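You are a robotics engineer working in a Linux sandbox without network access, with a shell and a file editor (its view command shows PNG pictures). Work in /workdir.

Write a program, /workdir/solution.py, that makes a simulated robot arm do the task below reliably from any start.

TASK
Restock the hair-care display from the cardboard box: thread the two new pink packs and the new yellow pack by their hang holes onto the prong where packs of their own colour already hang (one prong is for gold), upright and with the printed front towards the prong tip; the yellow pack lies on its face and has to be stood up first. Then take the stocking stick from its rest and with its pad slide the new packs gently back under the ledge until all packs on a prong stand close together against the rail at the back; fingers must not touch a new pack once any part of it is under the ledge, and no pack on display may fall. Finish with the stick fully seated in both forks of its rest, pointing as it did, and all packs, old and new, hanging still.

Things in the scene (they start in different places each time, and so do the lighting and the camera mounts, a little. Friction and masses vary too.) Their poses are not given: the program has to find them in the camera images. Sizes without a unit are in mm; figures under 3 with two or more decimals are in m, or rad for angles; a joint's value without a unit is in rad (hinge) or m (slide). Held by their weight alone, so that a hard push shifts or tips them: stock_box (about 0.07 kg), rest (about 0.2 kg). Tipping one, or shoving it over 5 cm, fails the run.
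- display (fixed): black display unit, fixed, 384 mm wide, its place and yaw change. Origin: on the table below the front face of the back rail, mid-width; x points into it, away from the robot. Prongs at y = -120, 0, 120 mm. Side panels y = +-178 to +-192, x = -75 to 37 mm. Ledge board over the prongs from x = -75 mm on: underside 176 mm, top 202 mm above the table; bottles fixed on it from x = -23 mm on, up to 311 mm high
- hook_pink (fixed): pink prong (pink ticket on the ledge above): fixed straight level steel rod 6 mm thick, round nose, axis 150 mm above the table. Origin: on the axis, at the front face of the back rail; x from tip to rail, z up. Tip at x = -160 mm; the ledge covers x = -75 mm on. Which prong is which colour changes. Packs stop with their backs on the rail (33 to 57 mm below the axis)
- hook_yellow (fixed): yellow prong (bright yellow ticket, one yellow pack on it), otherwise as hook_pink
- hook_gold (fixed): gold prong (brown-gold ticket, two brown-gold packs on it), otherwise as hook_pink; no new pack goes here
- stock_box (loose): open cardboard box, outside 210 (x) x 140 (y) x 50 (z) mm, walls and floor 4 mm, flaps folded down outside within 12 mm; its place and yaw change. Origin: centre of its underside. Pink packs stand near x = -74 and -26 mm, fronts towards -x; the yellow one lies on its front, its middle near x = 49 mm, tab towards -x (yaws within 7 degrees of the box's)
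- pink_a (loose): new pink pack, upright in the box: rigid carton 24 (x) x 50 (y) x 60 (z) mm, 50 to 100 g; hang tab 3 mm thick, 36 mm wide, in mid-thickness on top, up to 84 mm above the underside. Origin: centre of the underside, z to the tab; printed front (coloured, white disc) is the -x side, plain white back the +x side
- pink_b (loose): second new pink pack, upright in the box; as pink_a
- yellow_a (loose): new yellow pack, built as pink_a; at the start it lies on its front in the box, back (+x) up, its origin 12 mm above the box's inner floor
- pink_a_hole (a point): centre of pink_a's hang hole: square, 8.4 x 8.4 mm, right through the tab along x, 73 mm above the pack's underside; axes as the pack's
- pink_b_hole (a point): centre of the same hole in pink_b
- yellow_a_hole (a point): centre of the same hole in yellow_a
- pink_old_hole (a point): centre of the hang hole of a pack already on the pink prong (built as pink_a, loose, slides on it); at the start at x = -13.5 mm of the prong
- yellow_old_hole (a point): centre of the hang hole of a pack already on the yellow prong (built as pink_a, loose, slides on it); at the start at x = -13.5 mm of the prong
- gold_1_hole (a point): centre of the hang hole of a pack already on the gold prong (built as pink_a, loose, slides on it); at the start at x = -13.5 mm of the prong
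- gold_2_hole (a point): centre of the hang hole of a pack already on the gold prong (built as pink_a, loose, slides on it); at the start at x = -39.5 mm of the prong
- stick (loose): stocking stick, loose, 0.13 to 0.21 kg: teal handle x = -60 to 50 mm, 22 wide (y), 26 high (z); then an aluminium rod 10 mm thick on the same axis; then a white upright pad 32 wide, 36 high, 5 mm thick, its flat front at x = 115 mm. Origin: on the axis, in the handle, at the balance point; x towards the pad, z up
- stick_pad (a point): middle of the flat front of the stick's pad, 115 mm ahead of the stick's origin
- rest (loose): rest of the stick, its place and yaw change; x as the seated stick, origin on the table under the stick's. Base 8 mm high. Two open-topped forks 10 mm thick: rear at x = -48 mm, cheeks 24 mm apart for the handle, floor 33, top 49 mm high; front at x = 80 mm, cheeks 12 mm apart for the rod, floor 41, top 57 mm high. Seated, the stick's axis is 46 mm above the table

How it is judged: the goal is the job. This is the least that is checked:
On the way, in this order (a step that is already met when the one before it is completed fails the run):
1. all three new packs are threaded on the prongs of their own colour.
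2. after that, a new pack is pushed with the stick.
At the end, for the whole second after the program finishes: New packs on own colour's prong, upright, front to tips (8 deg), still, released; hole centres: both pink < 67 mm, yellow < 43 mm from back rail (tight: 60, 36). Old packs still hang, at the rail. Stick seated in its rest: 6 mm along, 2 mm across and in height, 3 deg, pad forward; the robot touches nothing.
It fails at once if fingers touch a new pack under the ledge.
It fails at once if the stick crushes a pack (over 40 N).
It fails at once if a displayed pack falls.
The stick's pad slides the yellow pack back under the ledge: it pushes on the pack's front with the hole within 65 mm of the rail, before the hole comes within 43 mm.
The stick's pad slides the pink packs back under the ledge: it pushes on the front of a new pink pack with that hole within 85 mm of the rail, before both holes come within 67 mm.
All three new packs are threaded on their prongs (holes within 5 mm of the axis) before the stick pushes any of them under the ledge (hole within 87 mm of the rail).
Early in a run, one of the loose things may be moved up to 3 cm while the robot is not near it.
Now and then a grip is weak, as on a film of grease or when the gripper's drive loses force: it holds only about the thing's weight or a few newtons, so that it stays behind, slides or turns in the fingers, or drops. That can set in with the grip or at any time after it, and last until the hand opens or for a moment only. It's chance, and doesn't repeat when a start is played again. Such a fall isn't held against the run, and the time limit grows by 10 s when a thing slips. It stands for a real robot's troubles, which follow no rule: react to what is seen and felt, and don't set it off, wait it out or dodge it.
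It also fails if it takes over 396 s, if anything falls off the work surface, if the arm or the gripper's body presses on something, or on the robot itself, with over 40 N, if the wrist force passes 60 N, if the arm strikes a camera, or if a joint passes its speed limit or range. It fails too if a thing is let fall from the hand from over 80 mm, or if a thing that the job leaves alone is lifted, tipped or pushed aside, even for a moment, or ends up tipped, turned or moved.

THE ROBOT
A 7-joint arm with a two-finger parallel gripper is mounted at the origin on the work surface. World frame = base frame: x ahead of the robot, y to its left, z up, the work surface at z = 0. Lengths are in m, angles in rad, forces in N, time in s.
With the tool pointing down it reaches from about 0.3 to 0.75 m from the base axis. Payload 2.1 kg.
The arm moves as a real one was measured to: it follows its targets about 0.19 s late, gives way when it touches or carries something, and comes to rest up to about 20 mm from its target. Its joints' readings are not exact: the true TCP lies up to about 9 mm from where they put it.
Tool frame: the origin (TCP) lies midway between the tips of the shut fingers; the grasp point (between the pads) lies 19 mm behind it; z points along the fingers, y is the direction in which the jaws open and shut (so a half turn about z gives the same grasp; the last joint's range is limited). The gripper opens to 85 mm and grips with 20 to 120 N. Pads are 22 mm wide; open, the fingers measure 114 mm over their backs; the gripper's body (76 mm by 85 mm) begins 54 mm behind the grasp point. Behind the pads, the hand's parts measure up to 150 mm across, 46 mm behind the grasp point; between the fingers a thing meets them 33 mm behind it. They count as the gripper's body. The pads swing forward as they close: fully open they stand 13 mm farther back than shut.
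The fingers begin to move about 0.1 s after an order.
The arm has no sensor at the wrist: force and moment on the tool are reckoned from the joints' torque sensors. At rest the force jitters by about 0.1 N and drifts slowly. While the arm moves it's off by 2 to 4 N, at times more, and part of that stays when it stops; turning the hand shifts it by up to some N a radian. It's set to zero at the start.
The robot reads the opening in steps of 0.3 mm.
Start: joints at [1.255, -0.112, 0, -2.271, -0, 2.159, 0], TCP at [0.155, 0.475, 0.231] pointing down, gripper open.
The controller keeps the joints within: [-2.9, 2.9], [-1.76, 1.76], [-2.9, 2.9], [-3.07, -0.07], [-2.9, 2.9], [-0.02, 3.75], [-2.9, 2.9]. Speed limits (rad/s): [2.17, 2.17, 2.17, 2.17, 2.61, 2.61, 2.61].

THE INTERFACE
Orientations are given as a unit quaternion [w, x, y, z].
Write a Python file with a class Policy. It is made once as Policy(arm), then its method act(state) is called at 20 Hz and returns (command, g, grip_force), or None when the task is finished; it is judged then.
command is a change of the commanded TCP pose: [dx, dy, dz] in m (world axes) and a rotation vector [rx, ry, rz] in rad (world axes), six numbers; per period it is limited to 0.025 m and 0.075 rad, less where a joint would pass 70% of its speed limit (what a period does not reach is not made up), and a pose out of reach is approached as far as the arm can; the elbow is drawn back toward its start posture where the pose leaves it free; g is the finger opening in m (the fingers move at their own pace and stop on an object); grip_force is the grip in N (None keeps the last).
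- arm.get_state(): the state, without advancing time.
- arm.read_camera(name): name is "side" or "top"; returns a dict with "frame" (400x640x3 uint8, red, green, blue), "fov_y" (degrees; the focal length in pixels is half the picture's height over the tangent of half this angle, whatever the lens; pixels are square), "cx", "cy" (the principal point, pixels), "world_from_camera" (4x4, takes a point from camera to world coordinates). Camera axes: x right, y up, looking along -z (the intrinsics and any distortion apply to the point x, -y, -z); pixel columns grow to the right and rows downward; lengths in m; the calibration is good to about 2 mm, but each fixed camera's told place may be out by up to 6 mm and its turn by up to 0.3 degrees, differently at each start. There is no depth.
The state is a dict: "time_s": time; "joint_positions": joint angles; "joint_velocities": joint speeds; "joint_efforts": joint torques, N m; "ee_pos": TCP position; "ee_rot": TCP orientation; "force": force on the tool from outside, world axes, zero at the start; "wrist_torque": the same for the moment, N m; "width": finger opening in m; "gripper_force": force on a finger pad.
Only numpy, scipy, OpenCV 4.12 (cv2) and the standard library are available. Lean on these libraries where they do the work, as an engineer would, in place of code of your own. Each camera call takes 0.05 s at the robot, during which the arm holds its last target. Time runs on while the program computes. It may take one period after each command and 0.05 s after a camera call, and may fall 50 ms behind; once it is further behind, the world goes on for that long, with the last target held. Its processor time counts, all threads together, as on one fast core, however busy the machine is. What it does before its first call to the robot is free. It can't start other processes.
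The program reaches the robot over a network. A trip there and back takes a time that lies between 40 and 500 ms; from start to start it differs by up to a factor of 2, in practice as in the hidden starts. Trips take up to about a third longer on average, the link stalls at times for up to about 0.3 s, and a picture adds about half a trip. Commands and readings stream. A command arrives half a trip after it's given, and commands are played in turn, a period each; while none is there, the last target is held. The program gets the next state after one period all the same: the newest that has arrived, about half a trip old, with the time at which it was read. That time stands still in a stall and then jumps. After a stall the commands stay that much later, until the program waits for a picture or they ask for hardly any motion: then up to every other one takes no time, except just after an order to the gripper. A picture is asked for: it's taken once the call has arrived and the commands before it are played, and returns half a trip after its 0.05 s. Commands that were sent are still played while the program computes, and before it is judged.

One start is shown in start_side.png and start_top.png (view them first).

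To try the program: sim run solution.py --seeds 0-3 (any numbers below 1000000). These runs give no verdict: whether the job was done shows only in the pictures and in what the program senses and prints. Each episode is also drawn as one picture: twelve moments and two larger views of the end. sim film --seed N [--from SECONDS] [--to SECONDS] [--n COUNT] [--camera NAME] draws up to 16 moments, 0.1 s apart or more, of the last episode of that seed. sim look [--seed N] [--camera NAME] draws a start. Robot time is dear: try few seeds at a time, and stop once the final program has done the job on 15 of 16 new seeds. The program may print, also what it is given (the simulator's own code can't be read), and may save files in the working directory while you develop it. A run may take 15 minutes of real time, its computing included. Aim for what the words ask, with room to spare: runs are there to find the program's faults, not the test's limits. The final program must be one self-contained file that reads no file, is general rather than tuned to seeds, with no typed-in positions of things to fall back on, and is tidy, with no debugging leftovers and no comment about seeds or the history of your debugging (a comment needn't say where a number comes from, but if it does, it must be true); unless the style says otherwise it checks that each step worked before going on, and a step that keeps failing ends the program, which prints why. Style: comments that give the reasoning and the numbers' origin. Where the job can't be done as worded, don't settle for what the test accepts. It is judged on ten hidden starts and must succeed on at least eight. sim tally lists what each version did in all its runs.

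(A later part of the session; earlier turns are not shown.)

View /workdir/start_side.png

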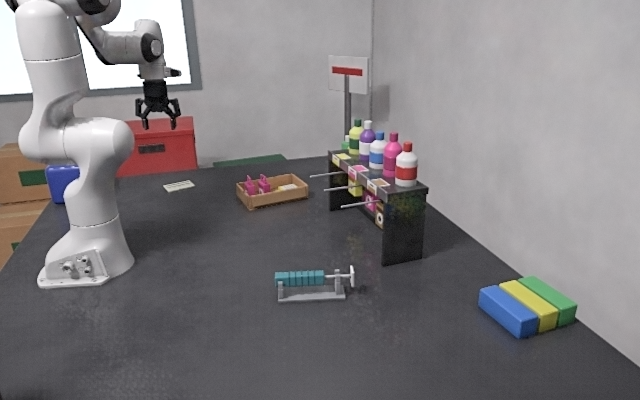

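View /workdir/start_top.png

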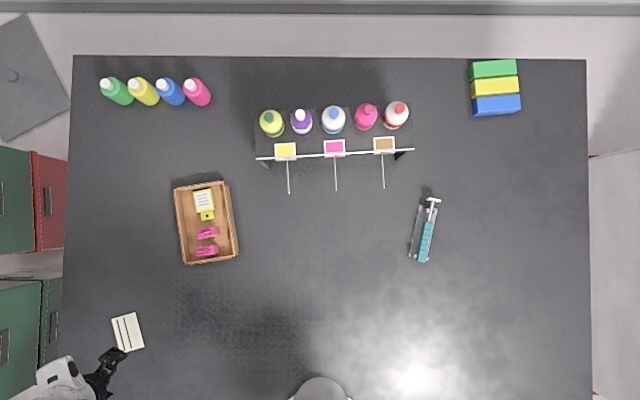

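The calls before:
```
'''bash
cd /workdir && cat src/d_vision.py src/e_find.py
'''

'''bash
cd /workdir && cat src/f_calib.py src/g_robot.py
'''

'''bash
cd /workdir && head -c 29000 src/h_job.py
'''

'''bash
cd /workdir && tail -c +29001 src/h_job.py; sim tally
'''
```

```text
# ---------------------------------------------------------------------------------------- vision

# Weights of the colour planes (Cr, Cb). The first two are square to cardboard's colour, so that
# the box, like all that is grey, vanishes from them.
TINTS = {'pink': (1, 0.87), 'yellow': (-1, -0.87), 'teal': (-1, 0), 'brown': (0.65, -0.75)}
COLOUR_BLUR = 1.5       # px: the cameras blur colour, but not brightness, by about this much
DISC = cv2.getStructuringElement(cv2.MORPH_ELLIPSE, (11, 11))
FINE = 8                # models are drawn this many times finer than the picture


class View:
    """One picture with its camera; `pose` starts as the told one and is corrected by Calibration."""

    def __init__(self, name, shot):
        self.name = name
        self.backdrop = None        # an earlier View of what lies behind the hand, if there is one
        self.told = self.pose = np.array(shot['world_from_camera'])
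        self.focal = shot['frame'].shape[0] / 2 / np.tan(shot['fov_y'] * DEG / 2)
        self.centre = np.array([shot['cx'], shot['cy']])
        planes = cv2.cvtColor(shot['frame'], cv2.COLOR_RGB2YCrCb).astype(np.float32)
        self.brightness = planes[..., 0]
        # Most of the picture is grey table, so the median is the light's colour cast.
        self.chroma = planes[..., 1:] - np.median(planes[200::4, 100:540:4, 1:], axis=(0, 1))

    def tint(self, colour, window=None):
        """How strongly each pixel shows the colour: 0 for grey, negative for the opposite colour."""
        chroma = crop(self.chroma, window) if window else self.chroma
        plane = chroma @ np.float32(TINTS[colour])
        if colour == 'yellow':      # teal also counts as yellow by its weights, but has less red than grey
            plane = plane + np.minimum(chroma[..., 0], 0)
        return plane

    def project(self, points, pose=None):
        pose = self.pose if pose is None else pose
        local = (np.asarray(points) - pose[:3, 3]) @ pose[:3, :3]
        return self.centre + self.focal * local[..., :2] * (1, -1) / -local[..., 2:]

    def at_height(self, pixels, height, pose=None):
        """The points at that height which the pixels show."""
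        pose = self.pose if pose is None else pose
        flat = (np.asarray(pixels) - self.centre) / self.focal * (1, -1)
        rays = flat @ pose[:3, :2].T - pose[:3, 2]
        return pose[:3, 3] + rays * (height - pose[2, 3]) / rays[..., 2:]

    def sample(self, plane, points):
        """A picture plane's values where a 2-D grid of world points appears."""
        return cv2.remap(plane, np.float32(self.project(points)), None, cv2.INTER_LINEAR)

    def window(self, points, margin):
        """Pixel bounds (left, top, right, bottom) round the points."""
        pixels, size = self.project(points), self.brightness.shape[::-1]
        low = np.clip(pixels.min(axis=0) - margin, 0, np.subtract(size, 2))
        return (*low.astype(int), *np.clip(pixels.max(axis=0) + margin, low + 2, size).astype(int))

    def draw(self, solids, window, fine=FINE):
        """Share of each pixel of the window that each of the four paints covers."""
        left, top, right, bottom = window
        canvas = np.zeros(((bottom - top) * fine, (right - left) * fine, 4), np.uint8)
        for solid in sorted(solids, key=lambda s: -np.linalg.norm(s.points[:8].mean(axis=0) - self.pose[:3, 3])):
            pixels = (((self.project(solid.points) - (left, top) + 0.5) * fine - 0.5) * 16).astype(np.int32)
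            for corners, paint in solid.faces:
                outline = pixels[list(corners)]
                if cv2.contourArea(outline, oriented=True) < 0:     # it faces the camera
                    cv2.fillConvexPoly(canvas, outline, [255 * (i == paint) for i in range(4)], shift=4)
        return cv2.resize(canvas, (right - left, bottom - top), interpolation=cv2.INTER_AREA).astype(np.float32) / 255

    def blobs(self, colour, level, least, ignoring=()):
        """Pixel lists of the patches of a colour with at least `least` pixels, largest first."""
        mask = np.uint8(self.tint(colour) > level)
        for solid in ignoring:
            outline = cv2.convexHull(np.int32(self.project(solid.points).round()))
            cv2.fillConvexPoly(mask, outline, 0)
            cv2.polylines(mask, [outline], True, 0, 5)
        count, labels, stats, _ = cv2.connectedComponentsWithStats(mask)
        order = [i for i in np.argsort(-stats[:, cv2.CC_STAT_AREA]) if i and stats[i, cv2.CC_STAT_AREA] >= least]
        return [cv2.findNonZero(np.uint8(labels == i))[:, 0].astype(float) for i in order]


def crop(image, window):
    return image[window[1]:window[3], window[0]:window[2]]


Fit = namedtuple('Fit', 'pose score')       # score: the share of the colour in the window that the model explains


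def fit_shape(views, colour, shape, start, motions, hiding=()):
    """Moves a shape from `start` until its drawing best matches the colour in the views.

    `motions` are the free directions (rows for displaced()), each sized to shift the drawing by about
    half a pixel; `hiding` are solids that may cover it. The first round takes all faces to be lit
    alike, or one face alone could settle on the whole patch; the second lets them differ.
    """
    fit = Fit(start, 0.)
    for evenness in (1000, 10):
        fit = fit_round(views, colour, shape, fit.pose, motions, list(hiding), evenness)
    return fit


def fit_round(views, colour, shape, start, motions, hiding, evenness):
    region, targets = placed(start, shape), []
    for view in views:
        # Only pixels within 5 of the shape count, so that neighbours of the same colour do not pull at it.
        window = view.window(np.vstack([solid.points for solid in region]), 7)
        near = cv2.dilate(view.draw(region, window, 2).sum(axis=2), DISC) > 0.2
        seen = view.tint(colour, window)[near]
        # A background of the opposite colour (cardboard behind teal) blurs into the thing's edges.
        behind = np.minimum(view.backdrop.tint(colour, window)[near], 0) if view.backdrop else 0
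        targets.append((view, window, near, seen, behind))
    if sum(np.sum(np.maximum(seen, 0) ** 2) for *_, seen, _ in targets) < 15 ** 2:     # no colour to speak of
        return Fit(start, 0.)
    unevenness = evenness * (np.eye(3) - 1 / 3) + 1e-3 * np.eye(3)

    def misfit(x):
        solids, parts, total = placed(displaced(start, x @ motions), shape) + hiding, [], 0
        for view, window, near, seen, behind in targets:
            cover = cv2.GaussianBlur(view.draw(solids, window), (0, 0), COLOUR_BLUR)[near]
            own, cover = np.maximum(seen - behind * (1 - cover.sum(axis=1)), 0), cover[:, :3]
            strength = np.linalg.solve(cover.T @ cover + unevenness, cover.T @ own)
            parts.append(cover @ strength - own)
            total += own @ own
        return np.concatenate(parts) / np.sqrt(total)

    def slopes(x):
        return np.transpose([(misfit(x + step) - misfit(x - step)) / 2 for step in np.eye(len(x))])

    found = least_squares(misfit, np.zeros(len(motions)), slopes, x_scale=4., max_nfev=8, ftol=2e-3)
    return Fit(displaced(start, found.x @ motions), 1 - 2 * found.cost)


def flat_motions(turn=2 * DEG):
    """Sliding and turning on a level surface."""
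    return np.array([[MM, 0, 0, 0, 0, 0], [0, MM, 0, 0, 0, 0], [0, 0, 0, 0, 0, turn]])


def gripped_motions(hand):
    """Sliding and turning between the pads of a hand."""
    across_jaws = hand[:3, 1]
    return np.array([[*hand[:3, 0] * MM, 0, 0, 0], [*hand[:3, 2] * MM, 0, 0, 0], [0, 0, 0, *across_jaws * 2 * DEG]])


def side_motions(pose):
    """The two shifts that the side camera sees of a thing: along its x, and up."""
    return np.array([[*pose[:3, 0] * MM, 0, 0, 0], [0, 0, MM, 0, 0, 0]])


def peak(scores):
    """Sub-pixel (column, row) of a score map's maximum, or None if that lies on its border."""
    row, column = np.unravel_index(np.argmax(scores), scores.shape)
    if not (0 < row < scores.shape[0] - 1 and 0 < column < scores.shape[1] - 1):
        return None
    lines = scores[row, column - 1:column + 2], scores[row - 1:row + 2, column]
    return np.array([column, row]) + [(a - c) / (a - 2 * b + c) / 2 for a, b, c in lines]


def find_hand(view, pose, opening, reach=6):
    """Pixel shift from where the hand should be to where it is, how well it matches, and a point on it.

    The outline's dark-to-light edges are matched, as shadows make brightness itself unreliable.
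    Whatever the wrist may cover is left out.
    """
    hand = placed(pose, hand_shape(opening))
    window = view.window(np.vstack([solid.points for solid in hand]), reach + 3)
    outline = view.draw(hand, window, 4)[..., PLAIN]
    covered = cv2.dilate(view.draw(placed(pose, WRIST), window, 1)[..., PLAIN], np.ones((5, 5)))

    def edges(image):
        image = cv2.GaussianBlur(image, (0, 0), 0.7)
        return np.dstack([cv2.Sobel(image, cv2.CV_32F, *order, scale=1 / 8) for order in ((1, 0), (0, 1))])

    model = (-edges(outline) * (1 - covered)[..., None])[reach:-reach, reach:-reach]
    seen = edges(np.sqrt(crop(view.brightness, window) + 5))
    seen /= np.linalg.norm(seen, axis=2, keepdims=True) + 0.4     # a faint edge counts nearly as much as a strong one
    scores = cv2.matchTemplate(seen, model, cv2.TM_CCORR)
    length = np.linalg.norm(model, axis=2).sum()
    best = peak(scores)
    if best is None or length < 30:
        return None, 0.
    return best - reach, scores.max() / length


# -------------------------------------------------------------------------------- finding things

PRONG_SPACING, PRONG_HEIGHT, PRONG_TIP = 120 * MM, 150 * MM, -160 * MM
TICKET_X, TICKET_Z = -57.5 * MM, 202 * MM   # middle of a ticket on the ledge; x was measured against the prong tips
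BOX_FLOOR, BOX_HEIGHT, BOX_INSIDE = 4 * MM, 50 * MM, np.array([101, 66]) * MM
SEATED_HEIGHT, PAD_FRONT = 46 * MM, 115 * MM
PACK_THICKNESS, HOLE = 24 * MM, np.array([0, 0, 73 * MM])


def find_tickets(top):
    """Pixels of the three tickets, from the display's right (-y) to its left, and their colours."""
    def candidates(colour, level):
        for pixels in top.blobs(colour, level, 60):
            spot = top.at_height(pixels, TICKET_Z)
            sides = sorted(cv2.minAreaRect(np.float32(spot[:, :2]))[1])
            if 15 * MM < sides[0] < 33 * MM and 30 * MM < sides[1] < 52 * MM:   # a ticket's colour is about 40 x 24 mm
                left, upper = pixels.min(axis=0).astype(int) - 3
                right, lower = pixels.max(axis=0).astype(int) + 4
                patch = top.tint(colour, (left, upper, right, lower))
                moments = cv2.moments(np.clip(patch / patch.max(), 0.25, 0.7) - 0.25)
                yield np.array([left + moments['m10'] / moments['m00'], upper + moments['m01'] / moments['m00']])

    best, least = None, 8 * MM
    yellows, golds = list(candidates('yellow', 16)), list(candidates('brown', 15))
    for pink in candidates('pink', 22):
        for yellow in yellows:
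            for gold in golds:
                row = sorted(zip((pink, yellow, gold), ('pink', 'yellow', 'gold')),
                             key=lambda ticket: top.at_height(ticket[0], TICKET_Z)[1])
                a, b, c = (top.at_height(pixel, TICKET_Z) for pixel, _ in row)
                error = np.linalg.norm(a + c - 2 * b) + abs(np.linalg.norm(c - a) - 2 * PRONG_SPACING)
                if error < least:
                    best, least = row, error
    if best is None:
        raise Retry('the three tickets of the display are not to be seen')
    return np.array([pixel for pixel, _ in best]), [colour for _, colour in best]


def find_box(top):
    """Pose of the stock box, x along its length, from the outline of its cardboard."""
    for pixels in top.blobs('brown', 12, 1500):
        # The outline is the rim on the far side and the foot on the near side: take a height between.
        centre, sides, angle = cv2.minAreaRect(np.float32(top.at_height(pixels, 0.03)[:, :2]))
        if abs(max(sides) - 0.225) < 0.025 and abs(min(sides) - 0.16) < 0.025:
            yaw = angle * DEG + (np.pi / 2 if sides[0] < sides[1] else 0)
            return transform([*centre, 0], 'z', wrap(2 * yaw) / 2)
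    raise Retry('the stock box is not to be seen')


def find_level_stick(top, height):
    """The stick in the top view, taken to lie level with its axis at that height."""
    for pixels in top.blobs('teal', 9, 150):
        centre, sides, angle = cv2.minAreaRect(np.float32(top.at_height(pixels, height)[:, :2]))
        if abs(max(sides) - 0.11) < 0.02 and min(sides) < 0.045:
            middle = np.array([*centre, height])

            def pad_contrast(yaw):      # between bars across the axis, round where the pad would be
                grid = [[(x * MM, y * MM, 0) for y in range(-12, 13, 4)] for x in range(108, 130, 2)]
                return np.ptp(top.sample(top.brightness, apply(transform(middle, 'z', yaw), grid)).mean(axis=1))

            yaw = angle * DEG + (np.pi / 2 if sides[0] < sides[1] else 0)
            yaw = max(yaw, yaw + np.pi, key=pad_contrast)
            start = transform(middle + 5 * MM * ahead(yaw), 'z', yaw)   # the origin is 5 mm ahead of the handle's middle
            return fit_shape([top], 'teal', STICK, start, flat_motions(1 * DEG)).pose
    raise Retry('the stick is not to be seen')


def find_stick(top, side):
    """The stick's pose, from both views, whether it is in its rest, askew on it or on the table."""
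    fits = []
    for height in (SEATED_HEIGHT, 14 * MM):
        start = find_level_stick(top, height)
        motions = np.vstack([flat_motions(1 * DEG), [0, 0, MM, 0, 0, 0], [0, 0, 0, *start[:3, 1] * DEG]])
        fits.append(fit_shape([top, side], 'teal', STICK_IN_REST if height == SEATED_HEIGHT else STICK, start, motions))
    best = max(fits, key=lambda fit: fit.score)
    DBG('stick', best.pose[:3, 3] * 1e3, Rotation.from_matrix(best.pose[:3, :3]).as_euler('ZYX') / DEG, [round(float(f.score), 3) for f in fits])
    if best.score < 0.8:
        raise Retry('the two cameras disagree about the stick')
    return best.pose


def find_hanging(top, side, colour, prong):
    """The x of the packs that hang in front of the ledge on a prong (given as a pose on the table below it).

    The top camera measures how much of the prong is covered; the side camera confirms that this colour
    is up at the prong and not on the table beneath.
    """
    xs = np.arange(PRONG_TIP - 15 * MM, -84 * MM, MM)
    shoulders = apply(prong, [[(x, y * MM, 136 * MM) for y in (-17, -12, 12, 17)] for x in xs])     # a carton's top
    above, beside = (view.sample(view.tint(colour), shoulders).mean(axis=1) for view in (top, side))
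    covered = xs[(above > max(14, 0.45 * above.max())) & (beside > max(4, 0.25 * beside.max()))]
    count = round(len(covered) * MM / PACK_THICKNESS)
    DBG('hanging', colour, len(covered), above.max(), beside.max(), covered[:1] * 1e3)
    return [part.mean() for part in np.array_split(covered, count)] if count else []


def in_box(box, point):
    return bool(np.all(np.abs(apply(np.linalg.inv(box), point)[:2]) < BOX_INSIDE + 5 * MM))


# The ways a pack can rest: Euler angles (YX) before any yaw, and its origin's height above the floor.
# The lying ones have the tab towards -x.
RESTS = {'upright': ((0, 0), 0), 'on front': ((-90, 0), 12), 'on back': ((-90, 180), 12),
         'on left': ((-90, -90), 25), 'on right': ((-90, 90), 25)}
Resting = namedtuple('Resting', 'pose way yaw score')


def fit_resting(views, colour, pixels, way, yaw, box, hiding=()):
    """Fits a pack that rests in a given way to a patch of colour in the first (top) view."""
    (pitch, spin), height = RESTS[way]
    pose = transform(axes='ZYZ', angles=[yaw, pitch * DEG, spin * DEG])
    middle = pose[:3, :3] @ (0, 0, (55 if way == 'upright' else 42) * MM)       # of the colour seen from above
    spot = views[0].at_height(pixels.mean(axis=0), height * MM + middle[2] + 8 * MM)
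    pose[:3, 3] = *(spot - middle)[:2], height * MM + BOX_FLOOR * in_box(box, spot)
    fit = fit_shape(views, colour, SHAPES[colour], pose, flat_motions(3 * DEG), hiding)
    turn = difference(fit.pose, pose)[5]
    return Resting(fit.pose, way, wrap(yaw + turn), fit.score)


def find_packs(top, side, colour, box, display, hanging, expected):
    """The packs of a colour that rest on the table or in the box, nearest to the robot first.

    `expected` lists the (way, yaw) that such a pack should have. Only if none of them explains a
    patch is every way of resting tried, in both views.
    """
    packs = []
    for pixels in top.blobs(colour, {'pink': 22, 'yellow': 12}[colour], 60, placed(display, DISPLAY_TOP) + hanging):
        spot = top.at_height(pixels.mean(axis=0), 0.03)
        if apply(np.linalg.inv(display), spot)[0] > 0 or not 0.22 < np.linalg.norm(spot[:2]) < 0.78:
            continue        # behind the display's front or out of reach: other goods
        best = max((fit_resting([top], colour, pixels, *guess, box) for guess in expected), key=lambda p: p.score)
        DBG('pack', colour, len(pixels), best.way, best.pose[:3, 3] * 1e3, best.yaw / DEG, best.score)
        if best.score < 0.9:
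            edge = cv2.minAreaRect(np.float32(top.at_height(pixels, 0.03)[:, :2]))[2] * DEG
            hiding = placed(box, BOX_WALLS) + colourless(hanging)
            fits = [fit_resting([top, side], colour, pixels, way, edge + quarter * np.pi / 2, box, hiding)
                    for way in RESTS for quarter in range(4)]
            # Front and back can both be out of sight; then the expected facing decides.
            best = max(fits, key=lambda p: p.score + 0.005 * max(np.cos(p.yaw - yaw) for _, yaw in expected))
            DBG('  search', [(p.way, round(p.yaw / DEG), round(p.score, 3)) for p in sorted(fits, key=lambda p: -p.score)[:5]])
        if best.score > 0.6:
            packs.append(best)
    return sorted(packs, key=lambda pack: pack.pose[0, 3])
```

```text
# ----------------------------------------------------------------------------------- calibration

class Calibration:
    """Kalman filter for what is constant but unknown: camera errors, joint errors, the display's pose.

    Cameras and joints are each off by up to a centimetre, too much for the grasps. Every sighting of
    the hand, every thing seen by both cameras and every touch ties them closer together.
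    """
    PARTS = {'top': slice(0, 6), 'side': slice(6, 12), 'joints': slice(12, 19), 'tcp': slice(19, 22),
             'display': slice(22, 25)}

    def __init__(self):
        # Spreads are about half the task's bounds: 6 mm and 0.3 degrees for a camera, 9 mm at the TCP.
        camera = [3.5 * MM] * 3 + [0.17 * DEG] * 3
        self.values = np.r_[np.zeros(12), np.array([-2, -2, 3, -6, 21, -18, 0, 0, 0, -4.3]) * 1e-3, 0, 0, 0]
        self.covariance = np.diag(np.square(camera * 2 + [0.005] * 7 + [MM, MM, 2 * MM, 0.05, 0.05, 0.1]))

    def camera(self, view, values=None):
        return displaced(view.told, self._part(view.name, values))

    def hand(self, joints, values=None):
        pose = kinematics(joints + self._part('joints', values))[0]
        pose[:3, 3] = apply(pose, self._part('tcp', values))
        return pose

    def display(self, values=None):
        x, y, yaw = self._part('display', values)
        return transform([x, y, 0], 'z', yaw)

    def _part(self, name, values):
        return (self.values if values is None else values)[self.PARTS[name]]

    def learn(self, misfit, noise):
        """Takes in a measurement that makes misfit(values) zero, unless it is wildly unlikely."""
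        error = np.atleast_1d(misfit(self.values))
        slopes = np.transpose([(misfit(self.values + step) - error) / 1e-4 for step in np.eye(25) * 1e-4])
        weight = np.linalg.inv(slopes @ self.covariance @ slopes.T + noise ** 2 * np.eye(len(error)))
        if error @ weight @ error > 6: DBG('  learn', error / noise, error @ weight @ error)
        if error @ weight @ error > 30:
            return False
        gain = self.covariance @ slopes.T @ weight
        self.values = self.values - gain @ error
        self.covariance = self.covariance - gain @ slopes @ self.covariance
        return True

    def saw_tickets(self, top, pixels):
        right, middle, left = top.at_height(pixels, TICKET_Z)
        yaw = heading(left - right) - np.pi / 2
        self.values[self.PARTS['display']] = *(middle - TICKET_X * ahead(yaw))[:2], yaw
        places = [(TICKET_X, i * PRONG_SPACING, TICKET_Z) for i in (-1, 0, 1)]
        self.learn(lambda v: (top.project(apply(self.display(v), places), self.camera(top, v)) - pixels).ravel(), 0.3)

    def saw_hand(self, view, joints, opening):
        view.pose = self.camera(view)
        shift, match = find_hand(view, self.hand(joints), opening)
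        DBG('hand', view.name, shift, match)
        if match < 0.3:         # true matches score 0.4 to 0.7
            return
        middle = (0, 0, -0.07)
        pixel = view.project(apply(self.hand(joints), middle)) + shift
        # The side view is taken often, with much the same small error each time, so it counts for less.
        self.learn(lambda v: view.project(apply(self.hand(joints, v), middle), self.camera(view, v)) - pixel,
                   0.4 if view.name == 'top' else 0.8)

    def saw_twice(self, top, top_point, side, side_point):
        """One point of known height, as each camera put it."""
        above, beside = top.project(top_point), side.project(side_point)
        self.learn(lambda v: side.project(top.at_height(above, top_point[2], self.camera(top, v)),
                                          self.camera(side, v)) - beside, 0.4)

    def pinched_prong(self, joints, y):
        """The fingers were shut on the prong at the display's `y`."""
        return self.learn(lambda v: apply(np.linalg.inv(self.display(v)), self.hand(joints, v)[:3, 3])[1] - y, 0.7 * MM)


# ---------------------------------------------------------------------------------------- motion

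ALL_FREE, NONE_FREE = np.eye(3), np.zeros((3, 3))


def across(direction):
    return np.eye(3) - np.outer(direction, direction)


def shifted(stance, shift):
    return stance + np.r_[shift, 0, 0]


def stance_of(pose):
    """Inverse of tool() for a pose with level jaws."""
    yaw = wrap(heading(pose[:3, 1]) + np.pi / 2)
    return np.r_[pose[:3, 3], yaw, np.arctan2(pose[:3, 2] @ ahead(yaw), -pose[2, 2])]


class Robot:
    """Moves, in calibrated world coordinates. Each is a generator that yields one command a period."""

    def __init__(self, arm, state):
        self.arm, self.state = arm, state
        self.calibration = Calibration()
        self.servo = Servo(state['joint_positions'])
        self.stance = stance_of(self.pose)          # where the hand is wanted
        self.opening, self.grip_force = 0.085, 20.
        self.held_width = None                      # of the thing in the fingers, if there is one
        self.guided = False                         # that thing is on its way onto a support: a weak grip will do
        self.forces = deque([np.array(state['force'])] * 60, 60)

    @property
    def joints(self):
        return np.array(self.state['joint_positions'])

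    @property
    def pose(self):
        return self.calibration.hand(self.joints)

    def look(self, name):
        view = View(name, self.arm.read_camera(name))
        view.pose = self.calibration.camera(view)
        self.state = self.arm.get_state()
        return view

    def tick(self, free=ALL_FREE):
        # The controller works in the joints' own, slightly wrong, coordinates.
        meant = self.servo.joints
        wanted = displaced(tool(self.stance), difference(kinematics(meant)[0], self.calibration.hand(meant)))
        self.state = yield self.servo.command(wanted, kinematics(self.joints)[0], free), self.opening, self.grip_force
        self.forces.append(np.array(self.state['force']))
        if self.held_width and self.state['width'] < self.held_width - 6 * MM:
            raise Retry('it slipped out of the fingers')
        if self.held_width and not self.guided and self.state['gripper_force'] < 0.3 * self.grip_force:
            raise Retry('the grip has gone weak')

    def wait(self, seconds, free=ALL_FREE):
        for _ in range(round(seconds / PERIOD)):
            yield from self.tick(free)

    def move(self, goal, speed=0.16, free=ALL_FREE):
        """Goes straight to a stance, starting and stopping gently; `speed` is the mean one."""
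        start, change = self.stance, goal - self.stance
        seconds = max(0.4, np.linalg.norm(change[:3]) / speed, np.linalg.norm(change[3:]) / 0.55)
        share, pace = 0., 1.
        while share < 1:
            share = min(1, share + pace * PERIOD / seconds)
            self.stance = start + change * share ** 2 * (3 - 2 * share)
            yield from self.tick(free)
            # With the wrist nearly straight a slow hand needs fast joints. The controller drops what
            # exceeds 0.076 rad a period, so the pace keeps them to 0.05.
            pace = np.clip(pace * 0.05 / max(self.servo.stride, 0.045), 0.2, 1)

    def settle(self, within=1.5 * MM, patience=4.):
        """Waits until the hand has stayed that near its stance for a quarter of a second."""
        calm = 0
        for _ in range(round(patience / PERIOD)):
            yield from self.tick()
            error = difference(tool(self.stance), self.pose)
            calm = calm + 1 if np.linalg.norm(error[:3]) < within and np.linalg.norm(error[3:]) < within * 15 else 0
            if calm >= 5:
                return
        if np.linalg.norm(error[:3]) > 4 * MM:
            raise Retry('the arm does not come to its place')

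    def feel(self, direction, distance, speed, limit=5., steer=np.inf, pause=True):
        """Advances steadily until a force of `limit` resists; returns whether one did.

        The force reading wanders by a few N, so it is compared with its median of the last three seconds.
        Sideways errors are corrected only over the first `steer` of the way: after that the thing
        is guided by its contacts. With `pause` the arm is given time to catch up at the end.
        """
        start, steps = self.stance, int(np.ceil(distance / speed / PERIOD))
        for i in range(1, steps + (12 if pause else 1)):
            self.stance = shifted(start, direction * distance * min(1, i / steps))
            gone = (self.pose[:3, 3] - start[:3]) @ direction
            yield from self.tick(across(direction) if gone < steer else NONE_FREE)
            resistance = -np.array(self.forces) @ direction
            if resistance[-2:].min() - np.median(resistance) > limit:
                DBG('touch', resistance[-8:] - np.median(resistance))
                self.yield_along(direction)
                return True
        return False

    def yield_along(self, direction):
        """Takes the stance back to where a contact holds the hand, which takes the load off."""
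        self.stance = shifted(self.stance, direction * ((self.pose[:3, 3] - self.stance[:3]) @ direction))

    def fingers(self, opening, force=None, free=ALL_FREE):
        """Orders an opening and waits until the fingers have got there or stopped on something."""
        self.opening, self.grip_force = opening, force or self.grip_force
        first, widths = self.state['width'], {}
        for _ in range(50):
            yield from self.tick(free)
            widths[self.state['time_s']] = self.state['width']      # by time, as a stalled link repeats a reading
            last = list(widths.values())[-5:]
            started = abs(last[-1] - first) > MM or abs(first - opening) < 2 * MM
            if started and len(last) == 5 and np.ptp(last) < 0.4 * MM:
                break
        return self.state['width']
```

```text
# --------------------------------------------------------------------------------------- the job

NEW_PACKS = {'pink': 2, 'yellow': 1}
GRASP_POINT = 19 * MM       # behind the TCP
# A small lean keeps the wrist clear of the ledge and bottles. From about 25 degrees on the wrist
# straightens and the arm swings about, so that much is used only where it is needed.
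WORK_TILT, LYING_TILT, SHOW_TILT = 12 * DEG, 25 * DEG, 28 * DEG
SURVEY = np.array([0.30, 0, 0.22, 0, 0])    # drawn in and up: from here the arm hides nothing from either camera
PUSH_HEIGHT = 113 * MM      # the pad then covers most of the rail's height (93 to 117) and stays 16 mm below the prong
PAD_CLEAR = PRONG_TIP - 15 * MM     # with the pad here the stick can pass sideways before the prongs and their packs
TRIES = 5


class Job:
    """The task. Every step begins with an empty hand and fresh pictures, so that it can simply be done again."""

    def __init__(self, robot):
        self.robot, self.calibration = robot, robot.calibration
        self.top = self.side = self.box = None                  # from the last survey
        self.prong_y = {}                                       # by colour, in the display's frame
        self.pinches = {}                                       # by colour: the joints when shut on that prong
        self.hung = {colour: [] for colour in NEW_PACKS}        # x of the new packs in front of the ledge
        self.unpushed = []                                      # colours that the stick has still to push home
        self.expected = {}                                      # by colour: how a pack that was handled should rest
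        self.held = None                                        # colour of the thing last gripped
        self.grip = None                                        # its pose in the tool frame
        self.gripped_at = None                                  # the TCP's place when it was gripped
        self.seated = None                                      # the stick in its rest, as the cameras saw it
        self.seat = None                                        # the same as the hand felt it: joints and grip

    def run(self):
        yield from self.robot.tick()
        self.find_display()
        yield from self.show_hand(+1)
        for colour in sorted(NEW_PACKS, key=self.prong_y.get, reverse=True):
            yield from self.persist(f'find the {colour} prong by touch', self.pinch_prong, colour)
        yield from self.survey()
        for colour, count in NEW_PACKS.items():     # pink first: they stand in the way of the yellow one
            for number in range(1, count + 1):
                yield from self.persist(f'hang {colour} pack {number}', self.hang_pack, colour, number)
        if any(len(self.hung[colour]) < count for colour, count in NEW_PACKS.items()):
            raise Failure('a pack that was hung is no longer on its prong')
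        self.unpushed = sorted(NEW_PACKS, key=self.prong_y.get, reverse=True)
        yield from self.persist('push the packs home and seat the stick', self.use_stick)
        print('done: three packs hung and pushed home, the stick is in its rest')

    def persist(self, name, step, *arguments):
        """Does a step, starting it afresh whenever it goes wrong."""
        for attempt in range(TRIES):
            try:
                if attempt:
                    yield from self.recover()
                return (yield from step(*arguments))
            except Retry as trouble:
                print(f'{self.robot.state["time_s"]:.0f} s, {name}: {trouble}')
        raise Failure(f'could not {name} in {TRIES} tries')

    # ---- Places. They are worked out anew each time, as the calibration keeps improving.

    @property
    def display(self):
        return self.calibration.display()

    @property
    def inward(self):
        return self.display[:3, 0]

    def at_display(self, x, y, z):
        """A pose square to the display."""
        return self.display @ transform([x, y, z])

    def in_display(self, point):
        return apply(np.linalg.inv(self.display), point)

    def prong_line(self, colour):
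        """The prong's y where the fingers felt it, which repeats to 0.2 mm whatever the calibration's error."""
        return self.in_display(self.calibration.hand(self.pinches[colour])[:3, 3])[1]

    def hanging(self, colours=NEW_PACKS):
        height = PRONG_HEIGHT - HOLE[2] - 1.2 * MM      # the hole is 2.4 mm wider than the prong
        return [solid for colour in colours for x in self.hung[colour]
                for solid in placed(self.at_display(x, self.prong_y[colour], height), SHAPES[colour])]

    def surroundings(self, colour):
        """The hanging packs, as they matter when a pack of that colour is looked for beside them."""
        return self.hanging([colour]) + colourless(self.hanging(set(NEW_PACKS) - {colour}))

    def holding_at(self, pose):
        """The stance that puts the held thing at a pose."""
        return stance_of(pose @ np.linalg.inv(self.grip))

    def held_point(self, point):
        """Where a point of the held thing is now, in the display's frame."""
        return self.in_display(apply(self.robot.pose @ self.grip, point))

    def draw_back(self, excess, speed=0.08):
        """Moves straight out of the display by `excess`, if that is worth a move."""
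        if excess > 3 * MM:
            yield from self.robot.move(shifted(self.robot.stance, -excess * self.inward), speed)

    # ---- Looking

    def find_display(self):
        robot = self.robot
        top, side = robot.look('top'), robot.look('side')
        pixels, colours = find_tickets(top)
        self.prong_y = {colour: (i - 1) * PRONG_SPACING for i, colour in enumerate(colours)}
        self.calibration.saw_tickets(top, pixels)
        stick = find_level_stick(top, SEATED_HEIGHT)
        self.tie_cameras(top, side, 'teal', STICK_IN_REST, stick)
        self.calibration.saw_hand(side, robot.joints, robot.state['width'])

    def tie_cameras(self, top, side, colour, shape, pose, hiding=()):
        """Calibrates on a thing that the top camera has placed, by its known height, at `pose`."""
        fit = fit_shape([side], colour, shape, pose, side_motions(pose), hiding)
        DBG('tie', colour, (fit.pose - pose)[:3, 3] * 1e3, fit.score)
        if fit.score > 0.85:
            self.calibration.saw_twice(top, pose[:3, 3], side, fit.pose[:3, 3])
        for view in (top, side):
            view.pose = self.calibration.camera(view)

    def show_hand(self, side):
        """Holds the open hand out, left (+1) or right (-1), leaning enough for the top camera to see it."""
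        robot, bearing = self.robot, side * 24 * DEG
        robot.opening = 0.085
        yield from robot.move(np.r_[0.46 * ahead(bearing) + 0.15 * UP, bearing, SHOW_TILT])
        yield from robot.wait(1)
        for name in ('top', 'side'):
            self.calibration.saw_hand(robot.look(name), robot.joints, robot.state['width'])

    def survey(self):
        robot = self.robot
        yield from robot.move(SURVEY, 0.2)
        yield from robot.wait(0.2)
        self.top, self.side = robot.look('top'), robot.look('side')
        self.box = find_box(self.top)
        DBG('box', self.box[:2, 3] * 1e3, heading(self.box[:3, 0]) / DEG)
        for colour in NEW_PACKS:
            self.hung[colour] = find_hanging(self.top, self.side, colour, self.at_display(0, self.prong_y[colour], 0))

    def look_in_hand(self, others=()):
        """The held thing's pose in the tool frame as the side camera sees it."""
        robot, shape = self.robot, SHAPES[self.held]
        side = robot.look('side')
        side.backdrop = self.side
        hand = robot.pose
        hiding = placed(hand, hand_shape(robot.state['width'])) + list(others)

        def fit_turned(angle):      # about the grasp point
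            pivot = transform([0, 0, -GRASP_POINT])
            start = hand @ pivot @ transform(axes='y', angles=angle * DEG) @ np.linalg.inv(pivot) @ self.grip
            return fit_shape([side], self.held, shape, start, gripped_motions(hand), hiding)

        fit = fit_turned(0)
        if fit.score < 0.75:
            fit = max([fit] + [fit_turned(angle) for angle in (-25, 25, -50, 50, -80, 80)], key=lambda f: f.score)
        DBG('in hand', self.held, difference(fit.pose, hand @ self.grip) * [1e3, 1e3, 1e3, 57, 57, 57], fit.score)
        if fit.score < 0.6:
            raise Retry('it is not to be seen between the fingers')
        return np.linalg.inv(hand) @ fit.pose

    def check_grip(self, others=()):
        """The held thing must not have slid or turned by more than the side camera's own error."""
        seen = self.look_in_hand(others)
        # Only about half a pack shows beside the finger, but most of the stick's handle.
        middle, shift_limit, turn_limit = ([0, 0, 0], 4, 4) if self.held == 'teal' else ([0, 0, 30 * MM], 7, 10)
        slid = np.linalg.norm(apply(seen, middle) - apply(self.grip, middle)) / MM
        turned = np.linalg.norm(difference(seen, self.grip)[3:]) / DEG
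        if slid > shift_limit or turned > turn_limit:
            self.grip = seen
            raise Retry(f'it slid {slid:.0f} mm and turned {turned:.0f} degrees in the fingers')

    # ---- Finding a prong by touch

    def pinch_prong(self, colour):
        """Shuts the fingers lightly on the prong. The arm gives way until the hand is centred on it."""
        robot, y, sideways = self.robot, self.prong_y[colour], self.display[:3, 1]
        robot.opening = 0.04
        # The prong meets the pads 25 mm behind the tips, not far from where a held pack has its hole.
        before = np.r_[apply(self.display, [PRONG_TIP - 30 * MM, y, PRONG_HEIGHT - 25 * MM]), heading(self.inward), WORK_TILT]
        yield from robot.move(before)
        yield from robot.settle(3 * MM)
        self.calibration.saw_hand(robot.look('side'), robot.joints, robot.state['width'])
        if (yield from robot.feel(self.inward, 46 * MM, 0.035, 8.)):
            raise Retry('something is in the way')
        width = yield from robot.fingers(0, 20., across(sideways))
        joints = robot.joints
        DBG('pinch', width * 1e3, self.in_display(robot.pose[:3, 3]) * 1e3)
        robot.yield_along(sideways)
        yield from robot.fingers(0.04, free=NONE_FREE)
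        yield from robot.move(before, 0.08)
        if not (3.5 * MM < width < 6.5 * MM and self.calibration.pinched_prong(joints, y)):
            raise Retry(f'the fingers shut to {width / MM:.1f} mm, not on the 6 mm prong')
        self.pinches[colour] = joints

    # ---- Picking up and setting down

    def pick(self, colour, pose, stance, width, clearance, force):
        """Comes down along the fingers and grips the thing at `pose`, which is `width` wide."""
        robot, fingers = self.robot, tool(stance)[:3, 2]
        robot.opening = width + 2 * clearance
        yield from robot.move(shifted(stance, -0.07 * fingers))
        yield from robot.settle(2 * MM)
        self.calibration.saw_hand(robot.look('side'), robot.joints, robot.state['width'])
        if (yield from robot.feel(fingers, 0.07, 0.035, 6.)):
            raise Retry('the fingers met something on the way down')
        yield from robot.settle(1 * MM)
        closed = yield from robot.fingers(0, force, NONE_FREE)
        DBG('grip', closed * 1e3, robot.state['gripper_force'], difference(robot.pose, tool(stance)) * 1e3)
        # The pads centre the thing and square it, so only where it lies between them is left to the pictures.
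        hand = robot.pose
        self.held, self.gripped_at = colour, hand[:3, 3]
        self.grip = np.linalg.inv(tool(np.r_[hand[:3, 3], stance[3], stance_of(hand)[4]])) @ pose
        self.grip[1, 3] = 0
        if abs(closed - width) > 2.5 * MM:
            yield from robot.fingers(width + 2 * clearance)
            raise Retry(f'the fingers shut to {closed / MM:.0f} mm, not {width / MM:.0f}')
        robot.held_width = closed

    def release(self, wider):
        robot = self.robot
        robot.held_width, robot.guided = None, False
        yield from robot.wait(0.3, NONE_FREE)
        yield from robot.fingers(min(0.085, robot.state['width'] + wider), free=NONE_FREE)

    def pick_pack(self, colour, pack):
        """Grips a pack and lifts it clear. Returns whether it is held the right way for threading."""
        robot = self.robot
        if pack.way == 'upright':
            # The finger tips end flush with the pack's back, and the tab stays 15 mm short of the palm.
            tilt, width = WORK_TILT, 50 * MM
            tcp = apply(pack.pose, [-3 * MM, 0, 46 * MM]) + GRASP_POINT * tool([0, 0, 0, pack.yaw, tilt])[:3, 2]
        else:
            # From the tab's end, as the hand must still be above the table after a quarter turn. With the
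            # tips 5 mm off the floor the knuckles pass over the box's rim.
            tilt, width = LYING_TILT, 50 * MM if pack.way in ('on front', 'on back') else PACK_THICKNESS
            tcp = apply(pack.pose, [0, 0, 37 * MM]) - 5 * MM * UP
        stance, reversed_hand = within_wrist_range(np.r_[tcp, pack.yaw, tilt])
        boxed = in_box(self.box, tcp)
        yield from self.pick(colour, pack.pose, stance, width, (8 if boxed else 12) * MM, 50.)
        # Carried low, a pack that slips has not far to fall; yet it clears the rim even if it sinks 25 mm.
        yield from robot.move(shifted(robot.stance, UP * (BOX_HEIGHT + 25 * MM if boxed else 30 * MM)), 0.07)
        yield from self.leave_box()
        return pack.way == 'upright' and not reversed_hand

    def leave_box(self):
        """If the hand is over the box, moves it out sideways at the same height, keeping away from the prongs."""
        robot = self.robot
        x, y, z = apply(np.linalg.inv(self.box), robot.stance[:3])
        if y > -0.125 and abs(x) < 0.15:
            beside = apply(self.box, [min(x, -0.03), -0.14, z])
            beside -= self.inward * max(0, self.in_display(beside)[0] - PRONG_TIP + 0.09)
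            yield from robot.move(np.r_[beside, robot.stance[3], np.clip(robot.stance[4], -WORK_TILT, WORK_TILT)], 0.13)

    def touch_table(self):
        """Lowers the held pack, from about 30 mm up, until it stands on the table."""
        yield from self.robot.settle(2 * MM)
        self.check_grip()
        self.robot.guided = True
        if not (yield from self.robot.feel(-UP, 48 * MM, 0.02)):    # the arm gives 7 mm before it feels 5 N
            raise Retry('the pack did not meet the table')
        self.robot.guided = False

    def stand_up(self, colour):
        """Sets the held pack upright on bare table, side-on to the display, where it can be gripped afresh."""
        robot = self.robot
        # The hand ends up nearly level if the pack was lying. It then reaches in from the left, along
        # the display's front, where there is room for the wrist; so it first turns, and only then leans.
        tilt = np.arctan2(self.grip[0, 2], -self.grip[2, 2])       # that which makes the pack's z point up
        yaw = heading(self.inward) + (90 if tilt < 0 else -70) * DEG    # -90 would take joint 7 to its limit
        spot = apply(self.display, [PRONG_TIP - 0.14, -0.05, 0.067])    # between box and rest, clear of the prongs
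        self.expected[colour] = ('upright', heading((tool(np.r_[spot, yaw, tilt]) @ self.grip)[:3, 0]))
        yield from robot.move(np.r_[spot, yaw, 0])
        yield from robot.move(np.r_[spot, yaw, tilt])
        yield from self.touch_table()
        yield from self.release(24 * MM)
        yield from self.withdraw()

    def withdraw(self):
        """Takes the open hand off a thing, back along the fingers and then up."""
        robot = self.robot
        yield from robot.move(shifted(robot.stance, -0.06 * tool(robot.stance)[:3, 2]), 0.08)
        if robot.stance[2] < 0.12:
            yield from robot.move(np.r_[robot.stance[:2], 0.13, robot.stance[3], np.clip(robot.stance[4], -WORK_TILT, WORK_TILT)])

    # ---- Hanging a pack

    def hang_pack(self, colour, number):
        """Goes on until `number` new packs of the colour are seen hanging."""
        for _ in range(3):      # at worst: stand it up, turn it round, hang it
            if len(self.hung[colour]) >= number:
                return
            pack = self.choose_pack(colour)
            if (yield from self.pick_pack(colour, pack)):
                self.expected[colour] = ('upright', heading(self.inward))
                yield from self.measure_height(colour)
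                yield from self.thread(colour)
                yield from self.survey()
                break
            yield from self.stand_up(colour)
            yield from self.survey()
        if len(self.hung[colour]) < number:
            raise Retry('the pack is not on the prong')

    def choose_pack(self, colour):
        expected = [('upright' if colour == 'pink' else 'on front', heading(self.box[:3, 0]))]
        expected += [self.expected[colour]] if colour in self.expected else []

        def look():
            return find_packs(self.top, self.side, colour, self.box, self.display, self.hanging(), expected)

        packs = look()
        if self.held is None and packs:     # the untouched packs tie the cameras together at the box
            both = placed(np.linalg.inv(packs[0].pose), [solid for pack in packs for solid in placed(pack.pose, SHAPES[colour])])
            self.tie_cameras(self.top, self.side, colour, both, packs[0].pose, placed(self.box, BOX_WALLS))
            packs = look()
        if not packs:
            raise Retry('no loose pack of that colour is to be seen')
        return min(packs, key=lambda pack: in_box(self.box, pack.pose[:3, 3]))      # a stray one first: it is in the way

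    def measure_height(self, colour):
        """Touches the held pack to the table near its prong: its hole is then just 77 mm below the prong."""
        robot = self.robot
        # A little towards the middle, as the box or the rest can stand close to the outer prongs.
        yield from robot.move(self.holding_at(self.at_display(PRONG_TIP - 35 * MM, 0.6 * self.prong_y[colour], 30 * MM)), 0.13)
        yield from self.touch_table()
        pack = robot.pose @ self.grip
        error = apply(pack, CARTON.points)[:, 2].min()
        DBG('height error', error * 1e3)
        if abs(error) > 8 * MM:
            raise Retry('the pack has slid in the fingers')
        self.grip = np.linalg.inv(robot.pose) @ displaced(pack, np.r_[-error * UP, 0, 0, 0])

    def thread(self, colour):
        """Slides the held pack onto its prong and lets go, well short of the ledge."""
        robot = self.robot
        # 28 mm on, a pack is safe from slipping off, and one that it pushes ahead stops 21 mm short of the ledge.
        depth, run_up = 28 * MM, 10 * MM
        yield from robot.move(shifted(robot.stance, 55 * MM * UP), 0.08)
        # The prong's round nose takes in errors of about 2.5 mm; if it misses, the places round about are tried.
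        for dy, dz in [(0, 0), (0, 2.5), (0, -2.5), (2.5, 0), (-2.5, 0)]:
            start = self.holding_at(self.at_display(PRONG_TIP - run_up, self.prong_line(colour) + dy * MM,
                                                    PRONG_HEIGHT - HOLE[2] + dz * MM))
            yield from robot.move(start, 0.05)
            yield from robot.settle(0.6 * MM)
            if dy or dz:
                self.check_grip(self.surroundings(colour))
            robot.guided = True
            blocked = yield from robot.feel(self.inward, run_up + depth, 0.012, steer=run_up)
            hole = self.held_point(HOLE)
            DBG('thread', blocked, (hole - [PRONG_TIP, self.prong_line(colour), PRONG_HEIGHT]) * 1e3, robot.state['force'])
            if not blocked or hole[0] > PRONG_TIP + 15 * MM:
                break
            robot.guided = False
        else:
            raise Retry('the prong does not find the hole')
        # A pack that sank in the fingers could have passed under the prong, so the prong must be felt to
        # carry it. A weak grip gives way instead; then the camera has to show the hole on the prong.
        carried = yield from robot.feel(-UP, 14 * MM, 0.015, 3.5, steer=-np.inf)
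        DBG('carried', carried, (self.held_point(HOLE) - hole) * 1e3)
        if not carried:
            self.hung[colour] = [max(x, hole[0] + PACK_THICKNESS) for x in self.hung[colour]]
            self.grip = self.look_in_hand(self.surroundings(colour))
            hole = self.held_point(HOLE)
            if hole[0] < PRONG_TIP + 8 * MM or abs(hole[2] - PRONG_HEIGHT) > 7 * MM:
                raise Retry('the hole is not on the prong')
        yield from self.release(16 * MM)
        yield from self.draw_back(65 * MM, 0.07)

    # ---- The stick

    def use_stick(self):
        """Takes the stick from wherever it is, pushes what is still to be pushed, and puts it in its rest."""
        robot = self.robot
        if self.seated is None:
            stick = find_level_stick(self.top, SEATED_HEIGHT)
            self.tie_cameras(self.top, self.side, 'teal', STICK_IN_REST, stick)
            yield from self.show_hand(-1)
            for view in (self.top, self.side):
                view.pose = self.calibration.camera(view)
            self.seated = find_stick(self.top, self.side)
        stick = find_stick(self.top, self.side)
        if self.unpushed or not self.is_seated(stick):
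            yield from self.pick_stick(stick)
            while self.unpushed:
                yield from self.push(self.unpushed[0])
                self.unpushed.pop(0)
            yield from self.seat_stick()
            yield from self.survey()
        self.unpushed = [colour for colour in NEW_PACKS if self.hung[colour]]
        if self.unpushed:
            raise Retry('there are still packs in front of the ledge')
        if not self.is_seated(find_stick(self.top, self.side)):
            raise Retry('the stick is not seated in its rest')

    def is_seated(self, stick):
        """On top of a fork's cheeks the stick would be 8 mm high and pitched by 7 degrees."""
        error = difference(np.linalg.inv(self.seated) @ stick, np.eye(4))
        return np.all(np.abs(error[:3]) < 4 * MM) and np.linalg.norm(error[3:]) < 2.5 * DEG

    def pick_stick(self, stick):
        robot, yaw, in_rest = self.robot, heading(stick[:3, 0]), self.is_seated(stick)
        # At the balance point, so that its weight does not turn it, unless the hand would then meet a prong.
        along = 0
        if abs(self.in_display(stick[:3, 3])[1]) < 0.19:
            along = -np.clip(self.in_display(stick[:3, 3])[0] - PRONG_TIP + 35 * MM, 0, 25 * MM)
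        tcp = apply(stick, [along, 0, 3 * MM]) + GRASP_POINT * tool([0, 0, 0, yaw, WORK_TILT])[:3, 2]
        tcp[2] = max(tcp[2], 6 * MM)
        yield from self.pick('teal', stick, np.r_[tcp, yaw, WORK_TILT], 22 * MM, 10 * MM, 70.)
        robot.stance = stance_of(robot.pose)
        if in_rest:
            # Coming back to these joint angles finds the forks' 1 mm of play, whatever the calibration's error.
            self.grip = self.look_in_hand(placed(stick, REAR_CHEEKS))
            self.seat = robot.joints, self.grip
            yield from robot.move(shifted(robot.stance, 22 * MM * UP), 0.015)   # slowly, not to drag the rest
        yield from robot.move(shifted(robot.stance, 25 * MM * UP), 0.06)

    def stick_stance(self, pad_x, y):
        return self.holding_at(self.at_display(pad_x - PAD_FRONT, y, PUSH_HEIGHT))

    def clear_prongs(self):
        yield from self.draw_back(self.held_point([PAD_FRONT, 0, 0])[0] - PAD_CLEAR)

    def push(self, colour):
        """Slides one prong's packs back with the pad until they stand against the rail."""
        robot, y = self.robot, self.prong_line(colour)
        home = -(NEW_PACKS[colour] + 1) * PACK_THICKNESS        # of the front pack's face, with one old pack behind
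        yield from self.clear_prongs()
        yield from robot.move(self.stick_stance(PAD_CLEAR, y), 0.13)
        yield from robot.settle(2 * MM)
        self.check_grip()
        # Sliding takes about 1 N. The last stretch is slow, so that the force stays below 10 N despite the delay.
        slow = 10 * MM
        stopped = yield from robot.feel(self.inward, home - slow - PAD_CLEAR, 0.025, 7., pause=False)
        stopped = stopped or (yield from robot.feel(self.inward, slow + 18 * MM, 0.01))
        gap = home - self.held_point([PAD_FRONT, 0, 0])[0]
        DBG('push', colour, stopped, gap * 1e3, self.held_point([PAD_FRONT, 0, 0]) * 1e3)
        yield from self.draw_back(8 * MM, 0.02)
        yield from robot.move(self.stick_stance(PAD_CLEAR, y), 0.08)
        yield from robot.settle(3 * MM)
        self.check_grip()
        if not stopped or abs(gap) > 6 * MM:
            raise Retry(f'the pad did not meet the {colour} packs at the rail ({gap / MM:.0f} mm off)')

    def seat_stick(self):
        """Lowers the stick into its forks, allowing for any shift between the pads, and lets go."""
        robot, (joints, grip) = self.robot, self.seat

        def over_seat(side, height):
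            return self.holding_at(self.calibration.hand(joints) @ grip @ transform([0, side, height]))

        yield from self.clear_prongs()
        above = over_seat(0, 50 * MM)
        if np.linalg.norm((above - robot.stance)[:2]) > 0.06:      # keep the pad before the prongs on the way there
            excess = self.in_display(apply(tool(above) @ self.grip, [PAD_FRONT, 0, 0]))[0] - PAD_CLEAR
            yield from robot.move(shifted(np.r_[robot.stance[:2], above[2:]], np.zeros(3)), 0.1)
            yield from robot.move(shifted(above, -max(0, excess) * self.inward), 0.13)
        yield from robot.move(above, 0.06)
        yield from robot.settle(1.5 * MM)
        for side in (0, 1.3, -1.3, 2.6, -2.6):
            self.grip = self.look_in_hand()
            # The forks are 16 mm deep.
            yield from robot.move(over_seat(side * MM, 25 * MM), 0.04)
            yield from robot.settle(0.5 * MM)
            robot.guided = True
            touched = yield from robot.feel(-UP, 40 * MM, 0.012, steer=9 * MM)
            height = (robot.pose @ self.grip)[2, 3] - (self.calibration.hand(joints) @ grip)[2, 3]
            DBG('seat', touched, difference(robot.pose @ self.grip, self.calibration.hand(joints) @ grip) * 1e3)
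            if height < 4 * MM:
                break
            yield from robot.move(over_seat(side * MM, 30 * MM), 0.04)
            yield from robot.wait(0.6)
        else:
            raise Retry('the stick does not go into its forks')
        yield from self.release(20 * MM)
        yield from self.withdraw()

    # ---- Starting afresh

    def recover(self):
        """Puts down whatever is still held, takes the hand out of the way and looks again."""
        robot = self.robot
        holding = robot.held_width and robot.state['width'] > robot.held_width - 6 * MM
        robot.held_width = None
        robot.stance[:3] = robot.pose[:3, 3]
        if holding and np.linalg.norm(robot.stance[:3] - self.gripped_at) < 5 * MM:
            yield from self.release(16 * MM)        # it has not left its place yet
        elif holding:
            robot.held_width, robot.guided = robot.state['width'], True     # go on watching for a drop
            yield from (self.seat_stick() if self.held == 'teal' else self.put_pack_down())
        x, y, z = self.in_display(robot.stance[:3])
        if abs(y) < 0.19 and z > 0.06:              # among the prongs: straight out
            yield from self.draw_back(x - PRONG_TIP + 45 * MM)
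        if robot.stance[2] < 0.09:
            yield from self.withdraw()
        yield from self.survey()

    def put_pack_down(self):
        """Lowers a badly held pack where it came from or else on bare table, and lets go."""
        robot = self.robot
        if np.linalg.norm((robot.stance[:3] - self.gripped_at)[:2]) > 15 * MM:
            yield from self.leave_box()
            yield from self.draw_back(self.in_display(robot.stance[:3])[0] - PRONG_TIP + 50 * MM)
            x, y, z = self.in_display(robot.stance[:3])
            if abs(y) > 0.075:      # box and rest can stand close to the outer prongs
                yield from robot.move(np.r_[apply(self.display, [x, np.clip(y, -0.07, 0.07), z]), robot.stance[3:]], 0.1)
        # A weak grip may give way without a force that can be felt: stop before the palm meets the tab.
        yield from robot.feel(-UP, max(robot.stance[2] - min(self.gripped_at[2], 20 * MM), MM), 0.03)
        yield from self.release(16 * MM)


def within_wrist_range(stance):
    """The stance, or the same grip with the hand turned half round if joint 7 needs that; and which it is."""
    bearing = heading(stance)
    offset = wrap(stance[3] - bearing)
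    if abs(offset) < 2.2:       # joint 7 reaches 2.9, and a lean can use up 0.6 of that
        return np.r_[stance[:3], bearing + offset, stance[4]], False
    return np.r_[st
```

```text
ance[:3], bearing + wrap(offset + np.pi), -stance[4]], True


class Policy:
    def __init__(self, arm):
        self.arm, self.robot, self.steps = arm, None, None

    def act(self, state):
        try:
            if self.steps is None:
                self.robot = Robot(self.arm, state)
                self.steps = Job(self.robot).run()
                return next(self.steps)
            return self.steps.send(state)
        except (Failure, Retry) as reason:
            print('giving up:', reason)
        except StopIteration:
            pass
        return None
version 1, grab.py: 12 runs, on seeds 0-11; peak wrist force 0 N, highest fall 0 mm, largest shift of a thing to be left alone 0 mm
version 2, ex1.py: 1 runs, on seeds 0; peak wrist force 21 N, highest fall 0 mm, largest shift of a thing to be left alone 0 mm
version 3, ex2.py: 1 runs, on seeds 1; peak wrist force 2 N, highest fall 0 mm, largest shift of a thing to be left alone 0 mm
version 4, ex3.py: 2 runs, on seeds 3,6; peak wrist force 1 N, highest fall 0 mm, largest shift of a thing to be left alone 0 mm
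version 5, dev.py: 2 runs, on seeds 6,8; peak wrist force 10 N, highest fall 0 mm, largest shift of a thing to be left alone 0 mm
version 6, dev.py: 1 runs, on seeds 0; peak wrist force 9 N, highest fall 0 mm, largest shift of a thing to be left alone 4 mm
version 7, dev.py: 1 runs, on seeds 1; peak wrist force 10 N, highest fall 0 mm, largest shift of a thing to be left alone 91 mm
version 8, dev.py: 1 runs, on seeds 1; peak wrist force 11 N, highest fall 0 mm, largest shift of a thing to be left alone 0 mm
version 9, dev.py: 1 runs, on seeds 2; peak wrist force 11 N, highest fall 0 mm, largest shift of a thing to be left alone 0 mm
version 10, dev.py: 2 runs, on seeds 3-4; peak wrist force 14 N, highest fall 0 mm, largest shift of a thing to be left alone 3 mm
The program as it stands hasn't run.
```

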